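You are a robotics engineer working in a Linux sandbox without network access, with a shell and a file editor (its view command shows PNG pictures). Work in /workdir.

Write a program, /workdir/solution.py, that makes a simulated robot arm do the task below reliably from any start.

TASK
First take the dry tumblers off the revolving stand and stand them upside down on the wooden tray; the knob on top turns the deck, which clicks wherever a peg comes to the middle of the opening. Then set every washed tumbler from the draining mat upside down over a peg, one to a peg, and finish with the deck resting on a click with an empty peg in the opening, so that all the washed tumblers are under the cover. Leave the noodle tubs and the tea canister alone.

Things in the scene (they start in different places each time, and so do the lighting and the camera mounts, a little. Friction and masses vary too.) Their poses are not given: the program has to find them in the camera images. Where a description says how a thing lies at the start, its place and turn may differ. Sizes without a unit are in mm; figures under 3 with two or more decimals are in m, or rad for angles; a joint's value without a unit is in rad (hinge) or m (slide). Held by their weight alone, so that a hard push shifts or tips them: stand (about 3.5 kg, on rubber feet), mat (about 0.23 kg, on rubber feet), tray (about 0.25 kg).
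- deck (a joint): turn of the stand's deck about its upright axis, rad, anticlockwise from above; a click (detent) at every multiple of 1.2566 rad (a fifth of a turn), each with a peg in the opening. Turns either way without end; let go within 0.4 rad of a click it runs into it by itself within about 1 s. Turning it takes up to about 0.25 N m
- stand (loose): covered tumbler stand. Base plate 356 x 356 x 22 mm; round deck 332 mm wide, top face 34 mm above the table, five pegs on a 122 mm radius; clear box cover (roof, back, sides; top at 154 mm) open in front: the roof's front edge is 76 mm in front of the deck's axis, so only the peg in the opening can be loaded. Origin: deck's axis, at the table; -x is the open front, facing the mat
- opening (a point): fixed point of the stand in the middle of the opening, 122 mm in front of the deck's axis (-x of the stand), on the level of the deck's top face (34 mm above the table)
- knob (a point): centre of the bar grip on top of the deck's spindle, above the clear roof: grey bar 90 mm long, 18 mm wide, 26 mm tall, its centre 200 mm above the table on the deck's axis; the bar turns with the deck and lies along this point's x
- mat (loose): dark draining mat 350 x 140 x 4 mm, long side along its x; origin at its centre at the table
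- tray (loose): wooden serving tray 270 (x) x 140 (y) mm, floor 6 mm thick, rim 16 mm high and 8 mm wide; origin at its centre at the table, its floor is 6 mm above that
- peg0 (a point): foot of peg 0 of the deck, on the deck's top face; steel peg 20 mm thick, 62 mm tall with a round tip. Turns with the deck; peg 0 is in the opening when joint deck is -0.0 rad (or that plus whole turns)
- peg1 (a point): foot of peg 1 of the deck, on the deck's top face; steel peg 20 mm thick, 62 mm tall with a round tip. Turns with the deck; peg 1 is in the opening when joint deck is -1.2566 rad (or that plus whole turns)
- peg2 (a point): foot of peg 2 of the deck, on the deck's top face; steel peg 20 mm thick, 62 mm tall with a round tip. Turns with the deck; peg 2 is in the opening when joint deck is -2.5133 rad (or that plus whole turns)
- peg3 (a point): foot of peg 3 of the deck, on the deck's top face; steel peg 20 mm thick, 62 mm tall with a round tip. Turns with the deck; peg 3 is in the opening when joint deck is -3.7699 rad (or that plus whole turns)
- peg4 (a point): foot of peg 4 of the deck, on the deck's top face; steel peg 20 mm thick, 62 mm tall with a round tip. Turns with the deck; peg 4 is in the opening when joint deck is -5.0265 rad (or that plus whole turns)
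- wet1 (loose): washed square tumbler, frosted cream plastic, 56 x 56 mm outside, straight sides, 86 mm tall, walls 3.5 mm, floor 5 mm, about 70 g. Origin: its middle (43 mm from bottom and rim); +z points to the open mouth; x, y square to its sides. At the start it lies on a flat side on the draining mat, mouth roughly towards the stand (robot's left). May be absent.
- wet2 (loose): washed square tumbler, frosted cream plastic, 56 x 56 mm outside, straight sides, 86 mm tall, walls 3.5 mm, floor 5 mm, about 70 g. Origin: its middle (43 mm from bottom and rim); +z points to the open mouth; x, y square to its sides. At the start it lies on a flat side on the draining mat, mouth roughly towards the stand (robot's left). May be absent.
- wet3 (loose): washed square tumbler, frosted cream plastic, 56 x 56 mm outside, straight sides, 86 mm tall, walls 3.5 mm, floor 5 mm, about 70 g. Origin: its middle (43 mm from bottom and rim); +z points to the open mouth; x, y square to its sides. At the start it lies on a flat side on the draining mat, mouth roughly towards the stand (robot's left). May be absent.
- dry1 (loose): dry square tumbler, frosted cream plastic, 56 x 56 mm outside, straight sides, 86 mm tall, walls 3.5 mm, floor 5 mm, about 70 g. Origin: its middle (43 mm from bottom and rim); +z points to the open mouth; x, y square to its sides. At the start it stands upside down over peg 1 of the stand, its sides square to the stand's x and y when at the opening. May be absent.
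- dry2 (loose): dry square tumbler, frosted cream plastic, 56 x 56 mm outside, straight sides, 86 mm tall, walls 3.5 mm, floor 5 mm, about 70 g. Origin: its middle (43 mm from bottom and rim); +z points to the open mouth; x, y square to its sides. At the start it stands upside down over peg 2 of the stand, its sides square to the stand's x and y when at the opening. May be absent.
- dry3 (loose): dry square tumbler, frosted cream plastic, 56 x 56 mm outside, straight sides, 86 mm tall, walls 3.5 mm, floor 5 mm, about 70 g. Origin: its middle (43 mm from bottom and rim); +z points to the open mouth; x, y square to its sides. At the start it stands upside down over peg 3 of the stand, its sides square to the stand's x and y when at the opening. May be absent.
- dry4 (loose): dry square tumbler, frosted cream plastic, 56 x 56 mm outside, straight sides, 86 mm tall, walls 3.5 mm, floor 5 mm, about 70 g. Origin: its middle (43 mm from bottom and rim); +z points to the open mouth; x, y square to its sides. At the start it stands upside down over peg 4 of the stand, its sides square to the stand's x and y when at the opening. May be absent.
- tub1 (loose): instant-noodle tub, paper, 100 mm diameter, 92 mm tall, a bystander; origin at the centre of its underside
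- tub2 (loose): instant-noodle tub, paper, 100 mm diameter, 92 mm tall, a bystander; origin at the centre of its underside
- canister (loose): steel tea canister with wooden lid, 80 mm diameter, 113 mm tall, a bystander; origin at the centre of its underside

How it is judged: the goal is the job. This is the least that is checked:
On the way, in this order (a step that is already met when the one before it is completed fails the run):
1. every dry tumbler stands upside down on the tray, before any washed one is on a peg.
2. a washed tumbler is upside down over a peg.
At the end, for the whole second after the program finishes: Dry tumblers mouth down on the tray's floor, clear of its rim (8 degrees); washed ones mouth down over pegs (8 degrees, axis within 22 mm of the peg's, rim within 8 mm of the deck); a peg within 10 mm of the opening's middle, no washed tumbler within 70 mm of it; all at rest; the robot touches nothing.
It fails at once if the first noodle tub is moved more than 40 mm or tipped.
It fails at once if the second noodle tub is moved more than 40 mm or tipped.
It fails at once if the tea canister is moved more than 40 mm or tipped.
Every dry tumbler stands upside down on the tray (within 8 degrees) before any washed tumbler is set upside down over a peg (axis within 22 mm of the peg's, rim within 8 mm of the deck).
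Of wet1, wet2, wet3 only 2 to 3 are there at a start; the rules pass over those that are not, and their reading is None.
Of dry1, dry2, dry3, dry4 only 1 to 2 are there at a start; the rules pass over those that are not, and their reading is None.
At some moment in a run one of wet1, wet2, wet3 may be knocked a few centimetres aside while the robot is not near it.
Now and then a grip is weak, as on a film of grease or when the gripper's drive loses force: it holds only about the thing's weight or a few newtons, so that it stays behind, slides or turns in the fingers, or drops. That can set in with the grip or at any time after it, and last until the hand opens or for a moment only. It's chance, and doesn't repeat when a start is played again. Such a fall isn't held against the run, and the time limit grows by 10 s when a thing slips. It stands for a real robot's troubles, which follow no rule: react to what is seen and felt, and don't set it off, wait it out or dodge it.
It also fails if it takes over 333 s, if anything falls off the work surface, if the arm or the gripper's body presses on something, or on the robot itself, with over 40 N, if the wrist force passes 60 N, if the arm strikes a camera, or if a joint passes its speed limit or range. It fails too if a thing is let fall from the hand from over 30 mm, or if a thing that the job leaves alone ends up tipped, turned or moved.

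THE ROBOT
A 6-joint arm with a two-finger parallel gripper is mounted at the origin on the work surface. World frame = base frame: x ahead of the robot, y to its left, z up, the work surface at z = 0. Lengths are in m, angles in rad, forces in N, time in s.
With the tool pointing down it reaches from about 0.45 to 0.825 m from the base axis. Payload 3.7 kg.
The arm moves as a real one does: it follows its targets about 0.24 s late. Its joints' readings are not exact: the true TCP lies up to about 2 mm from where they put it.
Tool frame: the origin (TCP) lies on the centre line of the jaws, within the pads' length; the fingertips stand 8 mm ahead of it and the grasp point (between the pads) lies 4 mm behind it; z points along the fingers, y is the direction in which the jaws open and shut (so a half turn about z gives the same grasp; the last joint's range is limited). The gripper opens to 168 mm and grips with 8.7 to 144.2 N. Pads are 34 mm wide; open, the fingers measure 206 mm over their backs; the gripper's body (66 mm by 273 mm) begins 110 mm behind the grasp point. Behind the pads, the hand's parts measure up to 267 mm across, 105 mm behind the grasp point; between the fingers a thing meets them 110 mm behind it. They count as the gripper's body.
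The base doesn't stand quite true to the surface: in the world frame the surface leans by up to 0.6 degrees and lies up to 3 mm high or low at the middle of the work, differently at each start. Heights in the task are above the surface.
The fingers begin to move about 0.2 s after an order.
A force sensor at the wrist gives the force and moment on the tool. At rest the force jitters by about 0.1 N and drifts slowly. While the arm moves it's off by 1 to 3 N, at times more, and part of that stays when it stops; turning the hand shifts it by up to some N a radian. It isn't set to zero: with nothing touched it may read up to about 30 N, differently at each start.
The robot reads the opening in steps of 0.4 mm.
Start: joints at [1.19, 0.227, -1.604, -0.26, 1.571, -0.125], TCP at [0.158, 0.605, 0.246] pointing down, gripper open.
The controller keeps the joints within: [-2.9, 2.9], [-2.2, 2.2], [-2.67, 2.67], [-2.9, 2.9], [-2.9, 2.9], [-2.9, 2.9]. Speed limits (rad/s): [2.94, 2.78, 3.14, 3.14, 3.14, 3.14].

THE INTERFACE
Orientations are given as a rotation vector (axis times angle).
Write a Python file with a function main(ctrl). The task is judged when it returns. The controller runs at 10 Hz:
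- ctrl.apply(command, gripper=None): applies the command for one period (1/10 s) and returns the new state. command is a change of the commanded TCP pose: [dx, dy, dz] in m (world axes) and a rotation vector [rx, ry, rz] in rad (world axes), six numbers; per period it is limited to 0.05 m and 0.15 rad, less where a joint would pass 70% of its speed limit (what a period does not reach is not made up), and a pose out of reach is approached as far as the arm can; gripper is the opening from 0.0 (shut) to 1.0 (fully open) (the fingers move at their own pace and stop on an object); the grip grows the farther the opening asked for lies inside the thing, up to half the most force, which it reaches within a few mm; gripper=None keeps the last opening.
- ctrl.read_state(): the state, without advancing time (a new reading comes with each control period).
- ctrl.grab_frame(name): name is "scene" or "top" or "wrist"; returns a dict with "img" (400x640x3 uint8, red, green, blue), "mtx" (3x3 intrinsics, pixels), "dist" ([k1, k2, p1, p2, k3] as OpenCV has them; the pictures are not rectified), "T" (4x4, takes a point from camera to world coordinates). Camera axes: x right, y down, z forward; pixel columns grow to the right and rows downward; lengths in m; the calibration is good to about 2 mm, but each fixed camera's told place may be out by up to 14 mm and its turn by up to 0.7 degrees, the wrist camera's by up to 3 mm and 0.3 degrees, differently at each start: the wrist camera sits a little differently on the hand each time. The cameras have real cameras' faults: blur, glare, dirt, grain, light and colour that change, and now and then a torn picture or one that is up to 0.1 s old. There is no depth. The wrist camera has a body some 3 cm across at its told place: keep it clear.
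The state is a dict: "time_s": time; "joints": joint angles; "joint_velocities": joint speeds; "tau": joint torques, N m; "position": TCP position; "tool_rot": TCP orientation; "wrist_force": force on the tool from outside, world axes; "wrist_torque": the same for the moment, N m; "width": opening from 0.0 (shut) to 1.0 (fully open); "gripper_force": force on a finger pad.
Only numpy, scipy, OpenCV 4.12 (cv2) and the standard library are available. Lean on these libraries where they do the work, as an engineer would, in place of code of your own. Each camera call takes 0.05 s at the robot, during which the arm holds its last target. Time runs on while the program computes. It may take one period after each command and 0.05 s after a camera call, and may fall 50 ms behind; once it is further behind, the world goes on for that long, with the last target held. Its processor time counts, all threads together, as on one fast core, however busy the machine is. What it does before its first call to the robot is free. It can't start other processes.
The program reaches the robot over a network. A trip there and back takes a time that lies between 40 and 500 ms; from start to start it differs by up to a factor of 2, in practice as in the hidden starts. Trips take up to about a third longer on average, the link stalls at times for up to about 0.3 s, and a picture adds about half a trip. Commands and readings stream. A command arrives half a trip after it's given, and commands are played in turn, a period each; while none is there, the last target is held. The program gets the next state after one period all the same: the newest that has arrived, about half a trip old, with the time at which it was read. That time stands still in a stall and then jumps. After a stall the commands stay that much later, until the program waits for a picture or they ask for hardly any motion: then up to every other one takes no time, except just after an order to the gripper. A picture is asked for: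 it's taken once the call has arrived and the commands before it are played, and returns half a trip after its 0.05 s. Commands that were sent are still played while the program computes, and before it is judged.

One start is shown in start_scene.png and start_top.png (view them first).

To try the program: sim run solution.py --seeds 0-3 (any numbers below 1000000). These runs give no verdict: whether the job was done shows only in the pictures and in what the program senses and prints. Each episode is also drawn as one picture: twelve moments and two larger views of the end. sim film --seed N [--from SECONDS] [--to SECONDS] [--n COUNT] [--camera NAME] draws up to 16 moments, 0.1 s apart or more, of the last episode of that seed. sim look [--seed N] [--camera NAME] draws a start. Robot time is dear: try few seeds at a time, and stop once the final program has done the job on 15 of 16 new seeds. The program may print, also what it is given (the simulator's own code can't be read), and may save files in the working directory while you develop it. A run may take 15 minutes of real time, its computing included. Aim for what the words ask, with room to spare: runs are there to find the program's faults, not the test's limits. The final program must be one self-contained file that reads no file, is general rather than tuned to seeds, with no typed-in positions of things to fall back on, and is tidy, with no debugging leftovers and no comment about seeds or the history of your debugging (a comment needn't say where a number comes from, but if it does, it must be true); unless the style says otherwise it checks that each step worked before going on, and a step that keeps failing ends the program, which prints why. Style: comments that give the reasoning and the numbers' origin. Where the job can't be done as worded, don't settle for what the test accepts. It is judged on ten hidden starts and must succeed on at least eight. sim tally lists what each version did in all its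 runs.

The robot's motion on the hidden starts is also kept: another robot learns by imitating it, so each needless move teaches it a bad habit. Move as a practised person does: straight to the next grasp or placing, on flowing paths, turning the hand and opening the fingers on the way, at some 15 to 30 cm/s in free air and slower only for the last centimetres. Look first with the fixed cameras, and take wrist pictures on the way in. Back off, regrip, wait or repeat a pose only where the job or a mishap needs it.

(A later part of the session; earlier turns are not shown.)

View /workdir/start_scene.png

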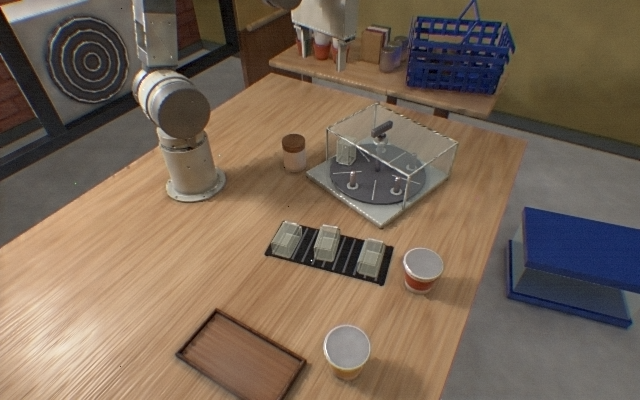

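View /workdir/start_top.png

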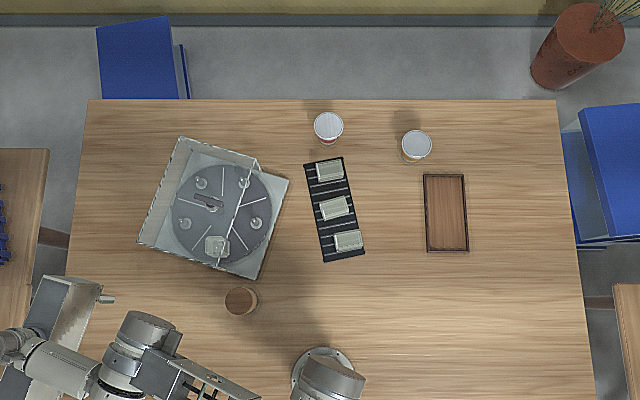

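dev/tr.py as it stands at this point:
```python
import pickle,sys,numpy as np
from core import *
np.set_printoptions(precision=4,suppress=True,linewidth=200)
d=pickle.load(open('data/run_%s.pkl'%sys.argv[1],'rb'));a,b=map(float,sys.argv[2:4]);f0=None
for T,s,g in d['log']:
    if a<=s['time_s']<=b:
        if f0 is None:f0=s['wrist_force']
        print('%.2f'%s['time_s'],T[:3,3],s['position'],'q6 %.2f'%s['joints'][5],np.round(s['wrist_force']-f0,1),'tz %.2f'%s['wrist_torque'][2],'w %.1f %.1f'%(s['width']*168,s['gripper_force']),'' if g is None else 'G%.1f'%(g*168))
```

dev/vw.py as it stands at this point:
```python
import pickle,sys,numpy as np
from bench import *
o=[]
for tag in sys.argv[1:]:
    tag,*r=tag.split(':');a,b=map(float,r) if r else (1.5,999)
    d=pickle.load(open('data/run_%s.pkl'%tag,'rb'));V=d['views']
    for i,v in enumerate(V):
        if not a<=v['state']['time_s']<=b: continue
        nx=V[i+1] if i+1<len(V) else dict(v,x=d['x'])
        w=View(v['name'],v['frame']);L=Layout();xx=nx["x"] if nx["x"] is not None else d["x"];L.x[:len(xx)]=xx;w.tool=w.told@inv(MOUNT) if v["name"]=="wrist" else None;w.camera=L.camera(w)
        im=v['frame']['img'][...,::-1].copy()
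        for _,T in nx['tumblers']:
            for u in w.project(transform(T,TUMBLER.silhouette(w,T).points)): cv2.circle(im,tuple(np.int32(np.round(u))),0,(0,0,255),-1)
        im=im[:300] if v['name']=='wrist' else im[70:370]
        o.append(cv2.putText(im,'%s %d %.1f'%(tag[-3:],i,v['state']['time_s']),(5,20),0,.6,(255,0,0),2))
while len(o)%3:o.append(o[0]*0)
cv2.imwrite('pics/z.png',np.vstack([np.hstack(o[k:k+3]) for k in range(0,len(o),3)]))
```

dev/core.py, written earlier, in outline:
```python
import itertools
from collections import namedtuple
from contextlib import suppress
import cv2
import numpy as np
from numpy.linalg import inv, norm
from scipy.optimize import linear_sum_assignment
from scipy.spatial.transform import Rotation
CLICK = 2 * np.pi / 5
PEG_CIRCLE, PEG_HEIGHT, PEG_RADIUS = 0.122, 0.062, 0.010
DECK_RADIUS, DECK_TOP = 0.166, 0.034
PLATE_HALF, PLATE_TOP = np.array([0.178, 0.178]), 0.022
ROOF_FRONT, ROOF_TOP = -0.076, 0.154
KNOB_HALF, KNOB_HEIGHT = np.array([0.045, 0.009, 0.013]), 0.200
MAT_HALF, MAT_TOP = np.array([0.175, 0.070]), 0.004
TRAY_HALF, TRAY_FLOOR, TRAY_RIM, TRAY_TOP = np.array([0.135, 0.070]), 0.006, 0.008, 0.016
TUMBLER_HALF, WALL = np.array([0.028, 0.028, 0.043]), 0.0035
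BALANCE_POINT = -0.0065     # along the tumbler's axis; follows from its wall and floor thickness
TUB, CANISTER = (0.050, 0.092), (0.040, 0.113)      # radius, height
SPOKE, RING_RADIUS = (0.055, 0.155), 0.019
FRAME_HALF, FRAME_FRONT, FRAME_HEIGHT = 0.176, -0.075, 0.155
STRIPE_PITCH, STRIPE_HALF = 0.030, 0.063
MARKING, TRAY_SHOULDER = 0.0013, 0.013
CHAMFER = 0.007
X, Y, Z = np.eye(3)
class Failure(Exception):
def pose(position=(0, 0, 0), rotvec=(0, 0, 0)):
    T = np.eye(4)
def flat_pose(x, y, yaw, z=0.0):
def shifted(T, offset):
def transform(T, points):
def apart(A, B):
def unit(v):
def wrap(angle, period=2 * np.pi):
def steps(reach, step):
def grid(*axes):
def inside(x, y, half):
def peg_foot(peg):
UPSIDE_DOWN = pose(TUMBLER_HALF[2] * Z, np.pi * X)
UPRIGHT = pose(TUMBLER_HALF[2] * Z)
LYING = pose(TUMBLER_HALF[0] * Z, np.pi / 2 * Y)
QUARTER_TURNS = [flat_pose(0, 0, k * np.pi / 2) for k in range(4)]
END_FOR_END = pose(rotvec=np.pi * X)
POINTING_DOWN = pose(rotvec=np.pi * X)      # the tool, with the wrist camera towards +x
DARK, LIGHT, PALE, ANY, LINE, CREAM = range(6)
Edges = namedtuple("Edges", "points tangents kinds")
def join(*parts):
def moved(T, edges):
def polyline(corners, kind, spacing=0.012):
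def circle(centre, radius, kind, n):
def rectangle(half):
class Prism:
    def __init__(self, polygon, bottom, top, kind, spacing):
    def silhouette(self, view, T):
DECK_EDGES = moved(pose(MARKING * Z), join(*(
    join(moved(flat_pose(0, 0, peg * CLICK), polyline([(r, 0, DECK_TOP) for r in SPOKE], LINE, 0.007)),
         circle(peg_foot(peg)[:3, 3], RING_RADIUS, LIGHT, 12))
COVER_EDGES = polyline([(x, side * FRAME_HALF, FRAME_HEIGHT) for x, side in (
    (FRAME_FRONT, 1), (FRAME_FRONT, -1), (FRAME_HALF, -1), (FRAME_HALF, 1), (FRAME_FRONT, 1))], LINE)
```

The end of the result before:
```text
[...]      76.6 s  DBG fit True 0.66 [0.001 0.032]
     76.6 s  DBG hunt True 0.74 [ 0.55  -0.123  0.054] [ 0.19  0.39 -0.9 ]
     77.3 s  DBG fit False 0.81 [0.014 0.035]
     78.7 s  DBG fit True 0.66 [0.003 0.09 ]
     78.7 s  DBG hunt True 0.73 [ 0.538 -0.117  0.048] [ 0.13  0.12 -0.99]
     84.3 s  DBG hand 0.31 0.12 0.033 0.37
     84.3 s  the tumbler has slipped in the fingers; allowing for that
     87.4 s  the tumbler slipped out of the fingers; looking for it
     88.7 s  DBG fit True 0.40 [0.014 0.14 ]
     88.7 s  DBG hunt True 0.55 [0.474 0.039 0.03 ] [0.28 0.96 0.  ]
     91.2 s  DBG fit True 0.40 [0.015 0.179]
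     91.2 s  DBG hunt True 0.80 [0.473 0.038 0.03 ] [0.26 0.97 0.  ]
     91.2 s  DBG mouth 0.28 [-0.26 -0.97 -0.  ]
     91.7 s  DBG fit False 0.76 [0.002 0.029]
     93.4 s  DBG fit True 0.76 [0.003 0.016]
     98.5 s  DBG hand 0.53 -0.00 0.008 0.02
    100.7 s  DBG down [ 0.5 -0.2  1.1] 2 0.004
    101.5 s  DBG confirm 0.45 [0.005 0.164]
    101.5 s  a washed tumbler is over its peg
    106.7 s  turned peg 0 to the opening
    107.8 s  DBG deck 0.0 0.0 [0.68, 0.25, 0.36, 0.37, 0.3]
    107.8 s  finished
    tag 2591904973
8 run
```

```bash
cd /workdir; export OMP_NUM_THREADS=1; python3 dev/tr.py 2462463039 37.8 47 | awk 'NR%2==0' | cut -c1-150; python3 dev/tr.py 2543245107 43 48 | awk 'NR%2==0'| cut -c1-150; python3 dev/vw.py 2462463039:36:59
```

View /workdir/pics/z.png

```text
38.01 [ 0.4374 -0.0851  0.0298] [ 0.4377 -0.0857  0.0309] q6 0.63 [0.3 0.1 0. ] tz -0.09 w 76.2 0.0 
38.23 [ 0.4374 -0.0851  0.0298] [ 0.4378 -0.0854  0.0305] q6 0.63 [-5.7 -1.3 11. ] tz 0.89 w 56.5 70.7 
38.42 [ 0.4374 -0.0851  0.0298] [ 0.4378 -0.0854  0.0304] q6 0.63 [-7.  -1.4 14.2] tz 1.14 w 56.5 70.7 
38.62 [ 0.4374 -0.0851  0.0407] [ 0.4376 -0.0852  0.0306] q6 0.63 [ 0.4  0.2 -0.8] tz -0.12 w 56.5 70.7 
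38.83 [ 0.4374 -0.0851  0.073 ] [ 0.4362 -0.084   0.0409] q6 0.63 [ 0.4  0.7 -1.8] tz -0.10 w 56.5 70.7 
39.02 [ 0.4374 -0.0851  0.1135] [ 0.4374 -0.0841  0.069 ] q6 0.60 [ 0.3  0.4 -0.9] tz -0.13 w 56.5 70.7 
39.21 [ 0.4418 -0.0725  0.1453] [ 0.4386 -0.0841  0.1056] q6 0.45 [-1.  -0.5 -0.6] tz -0.09 w 56.5 70.6 
39.42 [ 0.4529 -0.0408  0.1576] [ 0.4437 -0.0728  0.1398] q6 0.20 [-0.3  0.   1. ] tz -0.02 w 56.5 70.6 
39.62 [ 0.4659 -0.0038  0.1631] [ 0.4534 -0.0447  0.1557] q6 -0.03 [-0.9 -0.6 -0.6] tz -0.03 w 56.5 70.6 
39.83 [0.4796 0.0353 0.1649] [ 0.466  -0.009   0.1626] q6 -0.24 [-1.  -0.6 -1.4] tz -0.04 w 56.5 70.6 
39.90 [0.4932 0.0738 0.1652] [0.4711 0.0051 0.164 ] q6 -0.31 [-0.7 -0.7 -1.1] tz -0.05 w 56.5 70.6 
40.22 [0.5059 0.1099 0.1652] [0.4901 0.0623 0.1657] q6 -0.58 [-0.4  0.7 -1.3] tz 0.01 w 56.5 70.7 
40.42 [0.5172 0.1421 0.1652] [0.5023 0.092  0.1671] q6 -0.73 [ 0.6 -1.8 -1.3] tz -0.04 w 56.5 70.6 
40.61 [0.5266 0.1691 0.1652] [0.5127 0.1221 0.1668] q6 -0.89 [ 1.2  1.  -1.8] tz -0.04 w 56.5 70.6 
40.82 [0.5324 0.1854 0.1652] [0.5234 0.1532 0.1667] q6 -1.07 [ 0.3 -0.3 -0.6] tz -0.05 w 56.5 70.6 
41.02 [0.5326 0.1861 0.1652] [0.5304 0.1755 0.1663] q6 -1.24 [ 0.6  0.1 -2.1] tz -0.07 w 56.5 70.6 
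41.23 [0.5326 0.1861 0.1652] [0.5325 0.1845 0.1658] q6 -1.44 [ 0.9 -0.4 -1.1] tz -0.04 w 56.5 70.6 G56.6
41.42 [0.5326 0.1861 0.1652] [0.5329 0.1863 0.1662] q6 -1.54 [-0.1 -0.7 -1.3] tz -0.05 w 56.5 70.7 
41.99 [0.5326 0.1861 0.1652] [0.5328 0.1862 0.1656] q6 -1.59 [ 0.5 -0.5 -1. ] tz -0.06 w 57.2 18.2 
42.18 [0.5326 0.1861 0.1652] [0.5327 0.186  0.1653] q6 -1.58 [ 0.7 -0.2 -0.9] tz -0.07 w 57.2 18.2 
42.39 [0.5326 0.1861 0.1652] [0.5318 0.1858 0.1636] q6 -1.48 [ 0.3 -0.5 -1.3] tz -0.03 w 57.2 10.7 
42.58 [0.5324 0.1853 0.1652] [0.5318 0.1858 0.1637] q6 -1.27 [ 0.6 -0.3 -1.1] tz -0.02 w 57.2 10.8 
42.79 [0.5316 0.1817 0.1652] [0.5317 0.1851 0.1641] q6 -0.98 [-0.   0.2 -1.4] tz -0.02 w 57.2 10.9 
42.99 [0.5304 0.1766 0.1652] [0.531  0.1819 0.164 ] q6 -0.70 [ 0.2 -0.7 -0.7] tz -0.01 w 57.2 10.9 
43.19 [0.529  0.1705 0.1652] [0.5299 0.177  0.164 ] q6 -0.41 [ 0.5 -0.5 -0.3] tz -0.00 w 57.2 11.0 
43.39 [0.5274 0.1637 0.1652] [0.5286 0.1711 0.164 ] q6 -0.12 [-0.9 -1.1 -0.3] tz 0.01 w 57.2 11.0 
43.58 [0.5258 0.1566 0.1652] [0.5271 0.1647 0.1639] q6 0.15 [ 0.3 -0.7 -0.4] tz -0.00 w 57.2 10.9 
43.78 [0.5242 0.1499 0.1649] [0.5255 0.1577 0.1638] q6 0.44 [-0.3  0.6 -0.9] tz -0.01 w 57.2 10.9 
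43.99 [0.5228 0.1438 0.1642] [0.5238 0.1507 0.1635] q6 0.73 [ 0.1 -1.2 -0.7] tz -0.02 w 57.2 10.8 
44.18 [0.5216 0.1387 0.1628] [0.5227 0.1449 0.1637] q6 1.01 [-1.  -1.  -1.1] tz -0.03 w 57.2 10.7 
44.39 [0.521  0.136  0.1599] [0.5215 0.1396 0.1623] q6 1.31 [-0.6 -0.3 -0.9] tz -0.04 w 57.2 10.7 
44.59 [0.521  0.136  0.1563] [0.5208 0.137  0.1596] q6 1.60 [0.1 0.7 0.3] tz -0.07 w 57.2 10.6 
44.62 [0.521  0.136  0.1547] [0.5208 0.1368 0.159 ] q6 1.65 [-0.5  0.8 -0. ] tz -0.06 w 57.2 10.6 
44.99 [0.521  0.136  0.1536] [0.5205 0.1368 0.1545] q6 1.95 [ 0.3  0.9 -0.6] tz -0.08 w 57.2 10.6 
45.19 [0.521  0.136  0.1476] [0.5209 0.1361 0.1546] q6 1.99 [ 0.5  0.5 -0.7] tz -0.07 w 57.2 10.6 
45.38 [0.521  0.136  0.1366] [0.5217 0.1361 0.1532] q6 1.99 [ 0.5  0.1 -0.2] tz -0.07 w 57.2 10.6 
45.59 [0.521  0.136  0.1246] [0.5214 0.1361 0.1454] q6 2.00 [ 0.3  0.3 -0.7] tz -0.07 w 57.2 10.6 
45.79 [0.521  0.136  0.1126] [0.5211 0.1361 0.1341] q6 2.00 [ 0.   0.1 -0.4] tz -0.07 w 57.2 10.6 
45.98 [0.521  0.136  0.1006] [0.5211 0.1362 0.1229] q6 2.00 [ 0.7  0.1 -1.1] tz -0.06 w 57.2 10.6 
46.19 [0.521  0.136  0.0896] [0.5211 0.1362 0.1106] q6 2.00 [ 0.2  0.2 -0.5] tz -0.06 w 57.2 10.6 
46.38 [0.521  0.136  0.0804] [0.5211 0.1362 0.0993] q6 2.00 [0.1 0.  0. ] tz -0.06 w 56.8 0.0 
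46.59 [0.521  0.136  0.0727] [0.5211 0.1361 0.0884] q6 2.00 [0.4 0.6 1. ] tz -0.07 w 56.8 0.0 
46.79 [0.521  0.136  0.0698] [0.5211 0.1361 0.0795] q6 2.00 [-0.   0.2  0.5] tz -0.08 w 56.8 0.1 
46.98 [0.521  0.136  0.0698] [0.5209 0.1361 0.0726] q6 2.00 [ 0.4  0.4 -0.3] tz -0.06 w 56.8 0.0 
43.13 [ 0.7016 -0.0965  0.0283] [ 0.7017 -0.0963  0.0288] q6 -2.34 [ 0.1  0.  -0. ] tz 0.24 w 82.6 0.0 
43.33 [ 0.7016 -0.0965  0.0283] [ 0.7018 -0.0963  0.0289] q6 -2.34 [-1.4 -0.1  2.1] tz 0.45 w 55.8 71.7 
43.53 [ 0.7016 -0.0965  0.0283] [ 0.7018 -0.0963  0.0288] q6 -2.34 [-0.7 -0.   2.4] tz 0.37 w 55.8 71.6 
43.73 [ 0.7016 -0.0965  0.0392] [ 0.701 -0.096  0.029] q6 -2.34 [ 0.  -0.2 -1.3] tz 0.25 w 55.8 71.6 
43.93 [ 0.7006 -0.0951  0.0709] [ 0.7005 -0.0959  0.043 ] q6 -2.33 [ 1.2 -0.5 -2.3] tz 0.25 w 55.8 71.6 
44.13 [ 0.6924 -0.0838  0.1077] [ 0.6998 -0.0936  0.0751] q6 -2.27 [ 1.3 -0.6 -1.5] tz 0.22 w 55.8 71.6 
44.33 [ 0.6811 -0.0683  0.1424] [ 0.6926 -0.0831  0.1115] q6 -2.09 [ 0.  -0.5 -0.8] tz 0.22 w 55.8 71.6 
44.53 [ 0.6694 -0.0523  0.1665] [ 0.6822 -0.0685  0.145 ] q6 -1.85 [-0.2  0.2  0.4] tz 0.21 w 55.8 71.6 
44.73 [ 0.658  -0.0367  0.1807] [ 0.6702 -0.0525  0.1684] q6 -1.58 [ 1.2 -0.4 -0.2] tz 0.17 w 55.8 71.6 
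44.92 [ 0.6468 -0.0214  0.1885] [ 0.6591 -0.0375  0.1822] q6 -1.31 [-0.7  0.9 -0.5] tz 0.10 w 55.8 71.6 
45.13 [ 0.6358 -0.0063  0.1927] [ 0.6473 -0.0215  0.1908] q6 -1.03 [-0.5  0.7  0.4] tz 0.06 w 55.8 30.2 
45.33 [0.6248 0.0087 0.1939] [ 0.6363 -0.0063  0.1949] q6 -0.75 [-0.7  2.4  0.7] tz 0.00 w 55.8 29.8 
45.52 [0.6138 0.0239 0.1936] [0.6257 0.0081 0.1962] q6 -0.49 [-0.6  0.5 -0.9] tz -0.07 w 55.8 29.8 
45.52 [0.6025 0.0394 0.1927] [0.6257 0.0081 0.1962] q6 -0.49 [-0.6  0.5 -0.9] tz -0.07 w 55.8 29.8 
45.93 [0.5906 0.0556 0.1906] [0.6099 0.0297 0.1965] q6 -0.10 [0.4 0.5 0.1] tz -0.14 w 55.8 29.8 
46.13 [0.5775 0.0736 0.1858] [0.6034 0.0385 0.1944] q6 0.07 [ 0.4  0.4 -0.8] tz -0.16 w 55.8 29.8 
46.33 [0.5626 0.094  0.1746] [0.5928 0.0534 0.1929] q6 0.32 [-0.2  0.8 -0.7] tz -0.17 w 55.8 29.8 
46.53 [0.5523 0.1082 0.1665] [0.5803 0.0709 0.188 ] q6 0.60 [0.9 0.1 0.8] tz -0.19 w 55.8 29.8 
46.73 [0.5491 0.1126 0.1639] [0.5662 0.0901 0.1783] q6 0.87 [0.1 0.8 0.2] tz -0.14 w 55.8 29.8 G55.9
46.93 [0.5491 0.1126 0.1639] [0.5554 0.1045 0.1703] q6 1.06 [-0.1  0.9 -0.5] tz -0.10 w 55.8 29.8 
47.57 [0.5491 0.1126 0.1639] [0.5495 0.1125 0.165 ] q6 1.16 [0.5 0.1 0.3] tz -0.13 w 56.5 0.0 
47.77 [0.5491 0.1127 0.1698] [0.549  0.1131 0.1654] q6 1.17 [ 0.8  0.3 -0.2] tz -0.14 w 56.5 0.0 G86.0
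47.97 [0.5491 0.1127 0.1698] [0.5491 0.1131 0.1694] q6 1.17 [0.3 0.4 0.8] tz -0.15 w 59.3 0.0
```

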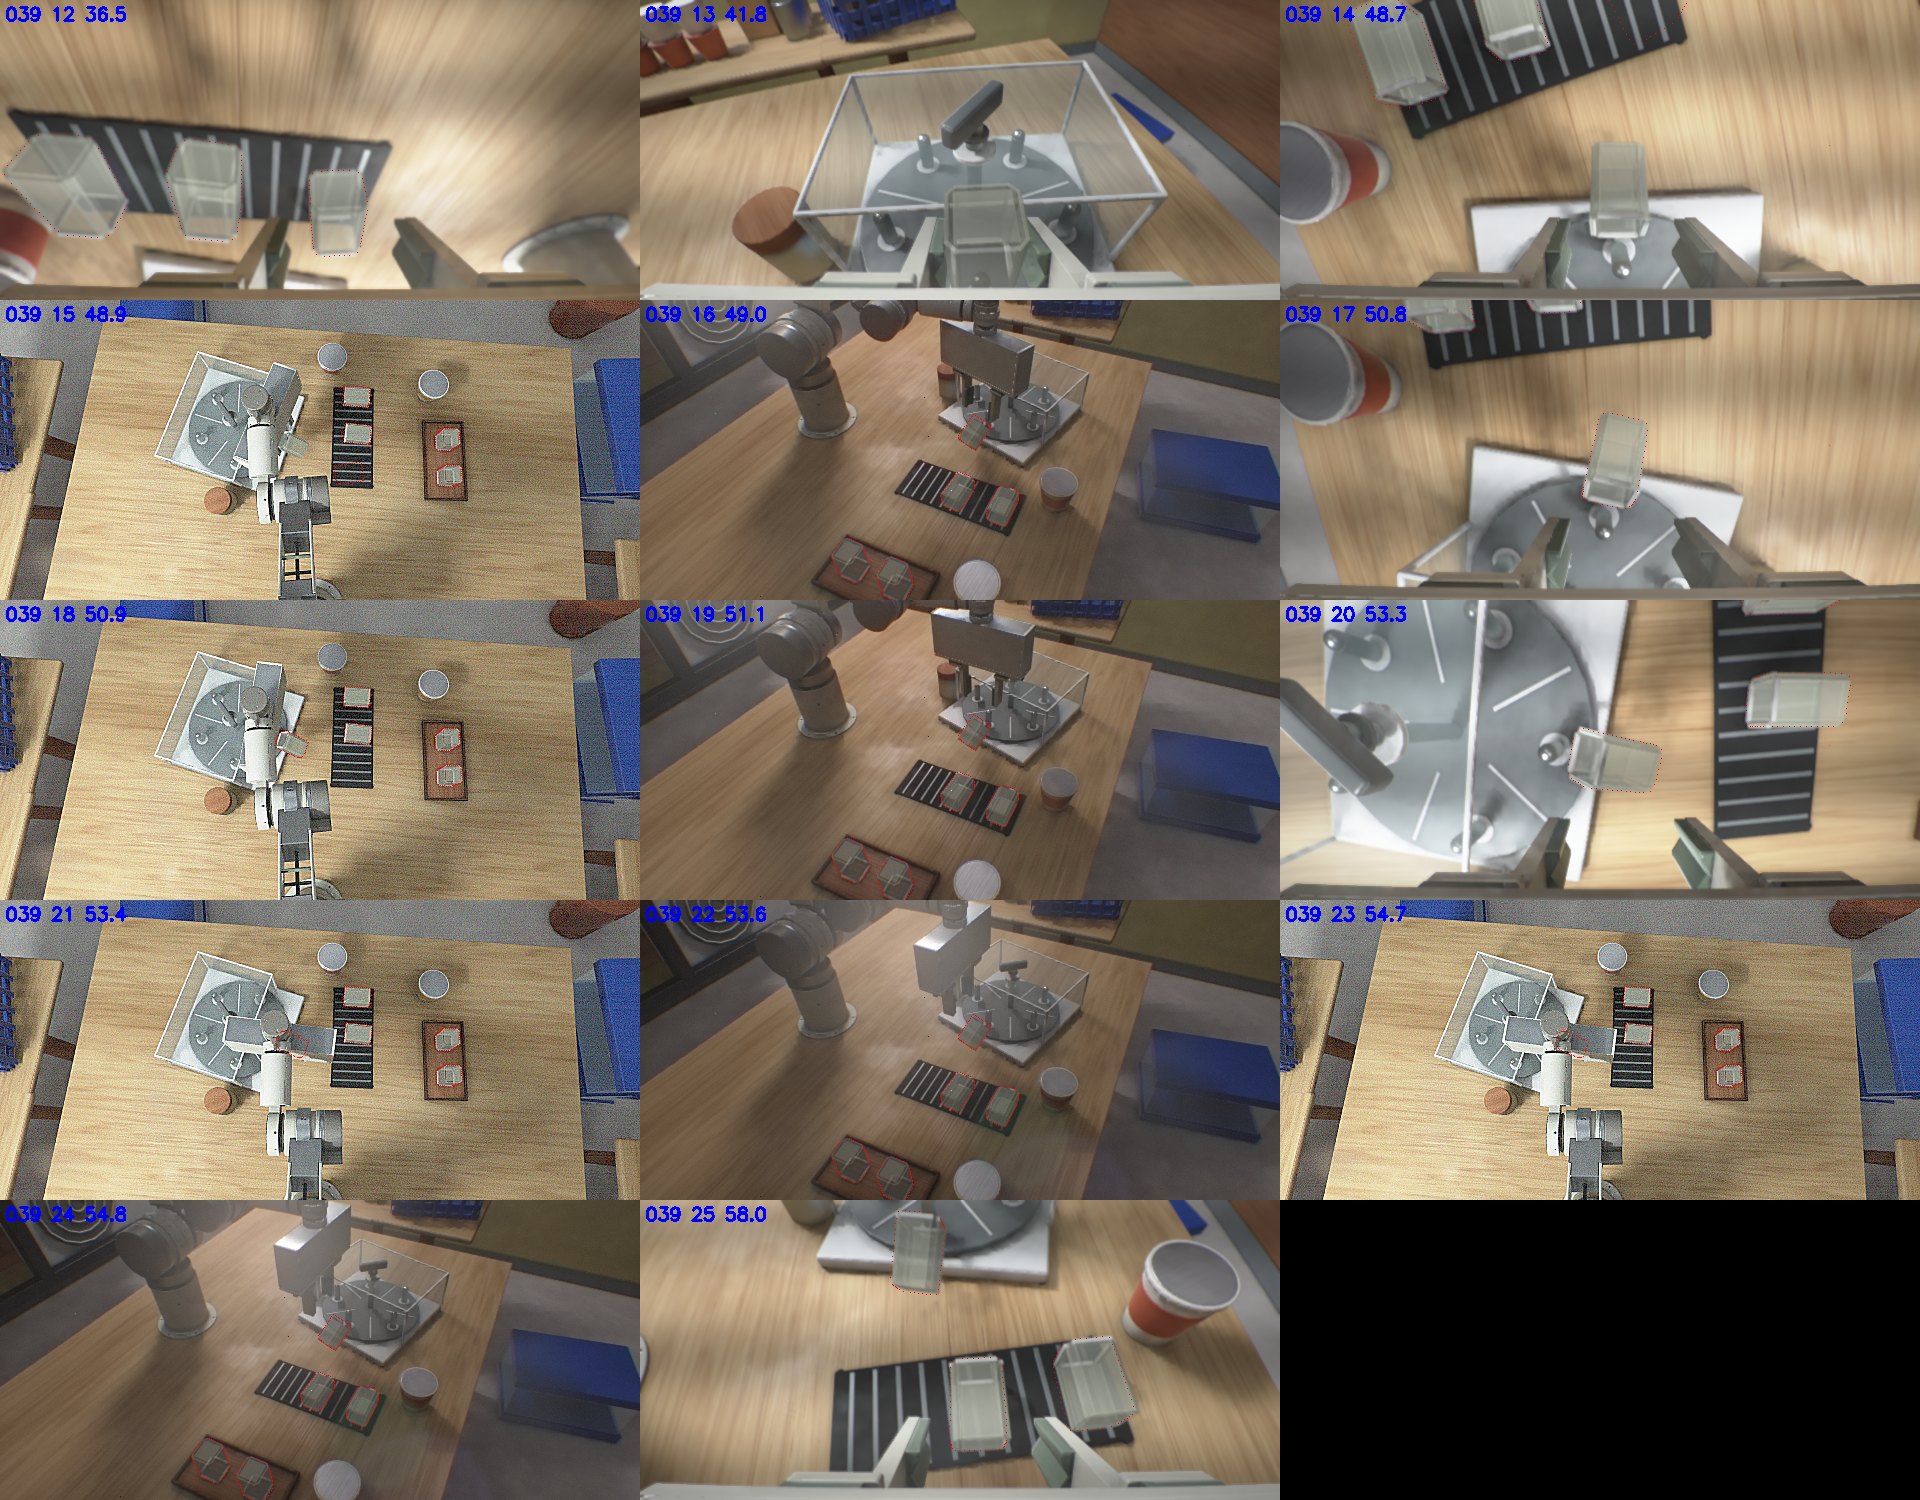

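```bash
cd /workdir; export OMP_NUM_THREADS=1; cat > dev/wk.py <<'E'
import pickle,sys,glob,numpy as np,itertools
n=0
for f in sorted(glob.glob('data/run_*.pkl')):
    d=pickle.load(open(f,'rb'));L=d['log'];i=0
    G=[(i,g*168) for i,(T,s,g) in enumerate(L) if g is not None]
    for (i,g),(j,_) in zip(G,G[1:]):
        if abs(g-44)<.1:
            n+=1
            F=np.array([x[1]['gripper_force'] for x in L[i:j+2]]);k=np.argmax(F>60) if F.max()>60 else 0
            hand=[t for tt,t in d['out'] if 'DBG hand' in t and L[j][1]['time_s']-1<tt<L[j][1]['time_s']+1]
            big=hand and float(hand[0].split()[3])>.04
            if F[k:].min()<60 or big: print(f[-8:-4],'%.1f'%L[i][1]['time_s'],' '.join('%dx%d'%(a,len(list(b))) for a,b in itertools.groupby(np.round(F[k:]/2)*2)),hand)
print(n)
E
python3 dev/wk.py;  python3 dev/vw.py 2591904973:43:44 2591904973:67:68 2591904973:76:102 2543245107:31:31.5
```

View /workdir/pics/z.png

```text
7468 11.2 72x35 ['DBG hand 0.63 0.66 [0.007 0.001]']
7468 30.4 72x2 10x8 []
7468 32.4 72x4 10x1 4x1 72x9 []
7468 34.9 72x39 ['DBG hand 0.45 0.47 [0.021 0.602]']
4441 10.7 72x37 ['DBG hand 0.63 0.63 [0.002 0.003]']
4441 30.2 72x37 ['DBG hand 0.31 0.41 [0.011 0.606]']
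4441 40.0 72x26 ['DBG hand 0.64 0.65 [0.004 0.517]']
2368 10.2 70x36 ['DBG hand 0.41 0.51 [0.041 0.12 ]']
2368 29.7 72x1 14x9 []
2368 31.8 72x41 ['DBG hand 0.39 0.42 [0.011 0.605]']
2368 42.4 72x4 70x24 ['DBG hand 0.62 0.62 [0.002 0.043]']
6465 10.5 72x34 ['DBG hand 0.53 0.56 [0.011 0.099]']
6465 29.3 72x37 ['DBG hand 0.22 0.44 [0.016 0.765]']
6465 39.0 72x37 ['DBG hand 0.64 0.67 [0.005 0.442]']
6305 10.8 72x1 70x36 ['DBG hand 0.62 0.65 [0.    0.014]']
6305 29.9 72x38 ['DBG hand 0.46 0.50 [0.024 0.608]']
6305 41.6 72x4 70x1 72x17 70x4 ['DBG hand 0.36 0.55 [0.014 0.01 ]']
6497 10.9 72x34 ['DBG hand 0.66 0.66 [0.003 0.003]']
6497 29.3 72x37 ['DBG hand 0.38 0.44 [0.011 0.071]']
6497 39.5 72x27 ['DBG hand 0.63 0.63 [0.002 0.093]']
1664 11.2 72x36 ['DBG hand 0.62 0.62 [0.003 0.   ]']
1664 31.2 72x14 10x1 6x1 4x4 72x20 ['DBG hand 0.41 0.43 [0.011 0.856]']
8448 10.2 70x2 30x1 4x1 2x8 []
8448 12.6 72x2 40x1 4x9 []
8448 14.7 72x38 ['DBG hand 0.35 0.50 [0.042 0.128]']
8448 33.8 72x41 ['DBG hand 0.48 0.44 [0.009 0.603]']
8448 44.2 72x26 ['DBG hand 0.61 0.61 [0.001 0.134]']
6112 20.0 72x4 12x1 4x2 72x7 []
8878 11.6 72x3 2x3 []
7492 71.0 70x2 22x1 4x2 []
2882 39.6 72x33 10x1 72x3 ['DBG hand 0.50 -0.01 0.005 0.05']
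4626 21.1 70x1 74x1 10x3 []
2243 27.8 72x32 ['DBG hand 0.60 0.05 0.007 0.00']
3039 37.7 70x32 ['DBG hand 0.24 0.16 0.044 0.84']
3039 59.2 70x1 40x1 2x4 []
3039 61.5 72x1 40x1 2x3 []
5231 53.4 70x1 22x1 10x1 8x2 []
5107 25.4 72x2 54x1 6x1 4x2 []
5107 27.5 72x29 ['DBG hand 0.46 0.11 0.012 0.01']
5107 40.6 72x2 10x1 2x2 []
5107 42.9 72x18 30x18 ['DBG hand 0.48 0.13 0.014 0.01']
4973 56.2 72x1 40x1 2x3 []
4973 58.6 72x2 12x3 []
4973 81.1 70x24 ['DBG hand 0.31 0.12 0.033 0.37']
102
```

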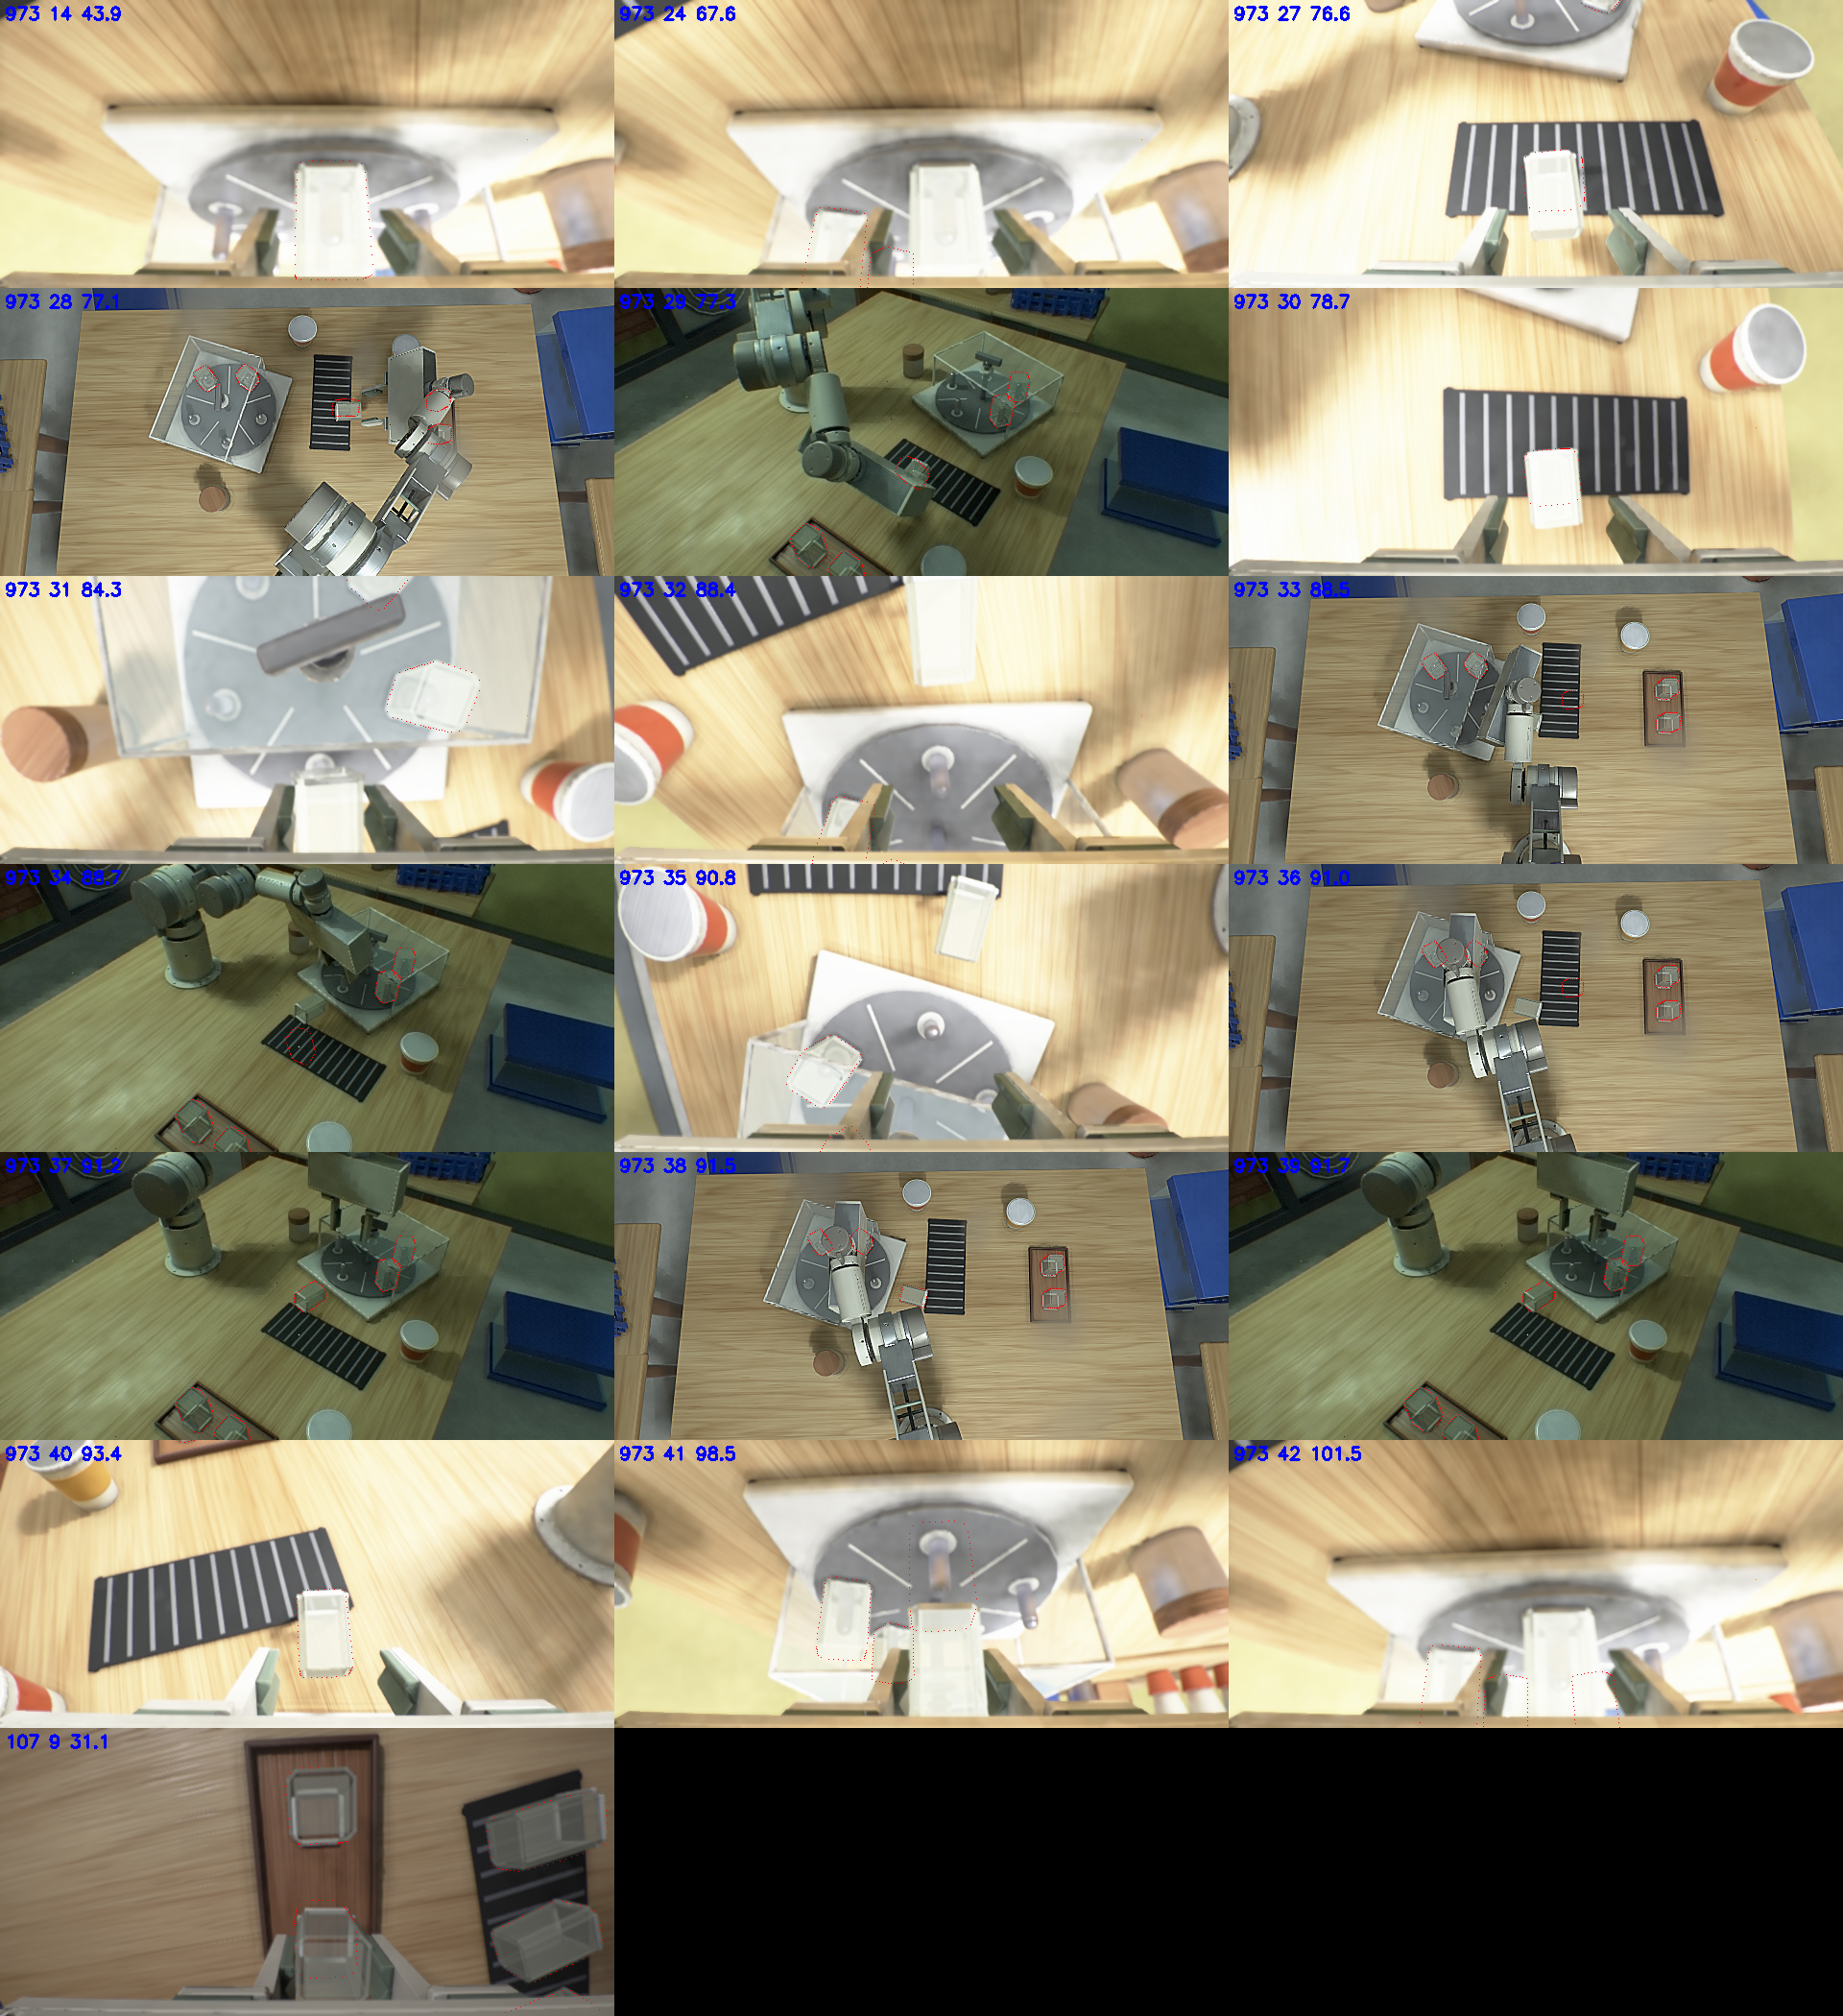

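```bash
cd /workdir; export OMP_NUM_THREADS=1; cat > dev/rp.py <<'E'
import pickle,sys,numpy as np,time
from core import *
np.set_printoptions(precision=3,suppress=True,linewidth=200)
def restore(tag,t):
    d=pickle.load(open('data/run_%s.pkl'%tag,'rb'));V=d['views'];i=min(range(len(V)),key=lambda i:abs(V[i]['state']['time_s']-t));v=V[i]
    class C:
        def read_state(s):return v['state']
    j=Job(C());j.arm.target=v['target'];L=j.layout=Layout();L.x=v['x'].copy();L.covariance=v['cov'].copy();L.deck_angle=v['angle'];j.bystanders=d['by'];j.stand_measured=True
    j.tumblers=[Tumbler(L,w,T) for w,T in v['tumblers']]
    return j,V,i
def show(j,t):
    t0=time.time();p,h=j.plan(t)
    if p.grasp is None: print('none');return
    a=t.pose@inv(p.grasp.load);b=p.goal@inv(p.grasp.load);S=j.solids(t);H=hand_spheres(p.grasp.opening)
    print('%.2f'%p.cost,t.pose[:3,3],'slant',np.degrees(np.arccos(-np.array([a[2,2],b[2,2]]))).round(),'open',round(p.grasp.opening,3),'gap',clearance(np.array([a,a@pose(-APPROACH*Z),b,shifted(b,h*Z)]),H,S),posture(a).joints,posture(b).joints,'%.2fs'%(time.time()-t0))
if __name__=='__main__':
  for tt in sys.argv[2:]:
    j,V,i=restore(sys.argv[1],float(tt));print(tt,V[i]['name'])
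    for t in j.tumblers:
        if t.washed and not t.done: show(j,t)
E
python3 dev/rp.py 2540204209 19.3 19.45 20.7 20.85;  python3 dev/vw.py 2540204209:16.6:19.4 2462362882:21:21.2 2462362882:54:60
```

View /workdir/pics/z.png

```text
19.3 wrist
3.29 [ 0.537 -0.087  0.032] slant [38. 53.] open 0.086 gap [0.01  0.04  0.03  0.032] [-0.629  0.488 -1.987 -0.557  2.138  0.98 ] [-0.367  0.53  -2.471 -1.391  2.488 -1.619] 0.06s
3.32 [ 0.668 -0.078  0.032] slant [38. 53.] open 0.086 gap [0.01  0.056 0.03  0.032] [-0.491  0.793 -1.423 -0.3    2.139 -2.158] [-0.367  0.531 -2.471 -1.391  2.488  1.522] 0.05s
3.29 [ 0.426 -0.076  0.032] slant [38. 53.] open 0.086 gap [0.01  0.049 0.03  0.032] [-0.777  0.226 -2.411 -0.712  2.134  0.968] [-0.367  0.53  -2.471 -1.391  2.488 -1.619] 0.06s
19.45 top
3.28 [ 0.538 -0.087  0.032] slant [38. 53.] open 0.086 gap [0.01  0.041 0.03  0.032] [-0.629  0.49  -1.99  -0.567  2.141 -2.149] [-0.367  0.526 -2.468 -1.38   2.488  1.52 ] 0.06s
3.31 [ 0.67  -0.078  0.031] slant [38. 53.] open 0.086 gap [0.01  0.054 0.03  0.032] [-0.492  0.79  -1.44  -0.326  2.145 -2.133] [-0.367  0.527 -2.468 -1.38   2.488  1.52 ] 0.05s
3.29 [ 0.426 -0.076  0.032] slant [38. 53.] open 0.086 gap [0.01  0.051 0.03  0.032] [-0.779  0.223 -2.418 -0.72   2.136  0.976] [-0.366  0.526 -2.468 -1.38   2.487 -1.622] 0.06s
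20.7 wrist
3.28 [ 0.537 -0.088  0.032] slant [38. 53.] open 0.086 gap [0.01  0.041 0.03  0.032] [-0.626  0.495 -1.961 -0.524  2.13   0.957] [-0.367  0.526 -2.468 -1.38   2.488 -1.622] 0.06s
3.31 [ 0.668 -0.078  0.031] slant [38. 53.] open 0.086 gap [0.01  0.054 0.03  0.032] [-0.49   0.793 -1.424 -0.302  2.139 -2.154] [-0.367  0.527 -2.468 -1.38   2.488  1.52 ] 0.05s
3.29 [ 0.426 -0.076  0.032] slant [38. 53.] open 0.086 gap [0.01  0.048 0.03  0.032] [-0.772  0.228 -2.392 -0.686  2.128  0.951] [-0.366  0.526 -2.468 -1.38   2.487 -1.622] 0.05s
20.85 top
3.28 [ 0.539 -0.086  0.032] slant [38. 53.] open 0.086 gap [0.01  0.041 0.03  0.032] [-0.627  0.49  -1.989 -0.568  2.141 -2.147] [-0.365  0.527 -2.466 -1.379  2.487  1.521] 0.06s
3.31 [ 0.67  -0.077  0.032] slant [38. 53.] open 0.086 gap [0.01  0.055 0.03  0.032] [-0.489  0.792 -1.434 -0.321  2.145 -2.135] [-0.365  0.527 -2.466 -1.379  2.488  1.521] 0.04s
3.29 [ 0.426 -0.075  0.032] slant [38. 53.] open 0.086 gap [0.01  0.051 0.03  0.032] [-0.776  0.223 -2.415 -0.716  2.135 -2.166] [-0.364  0.526 -2.466 -1.379  2.487  1.521] 0.05s
```

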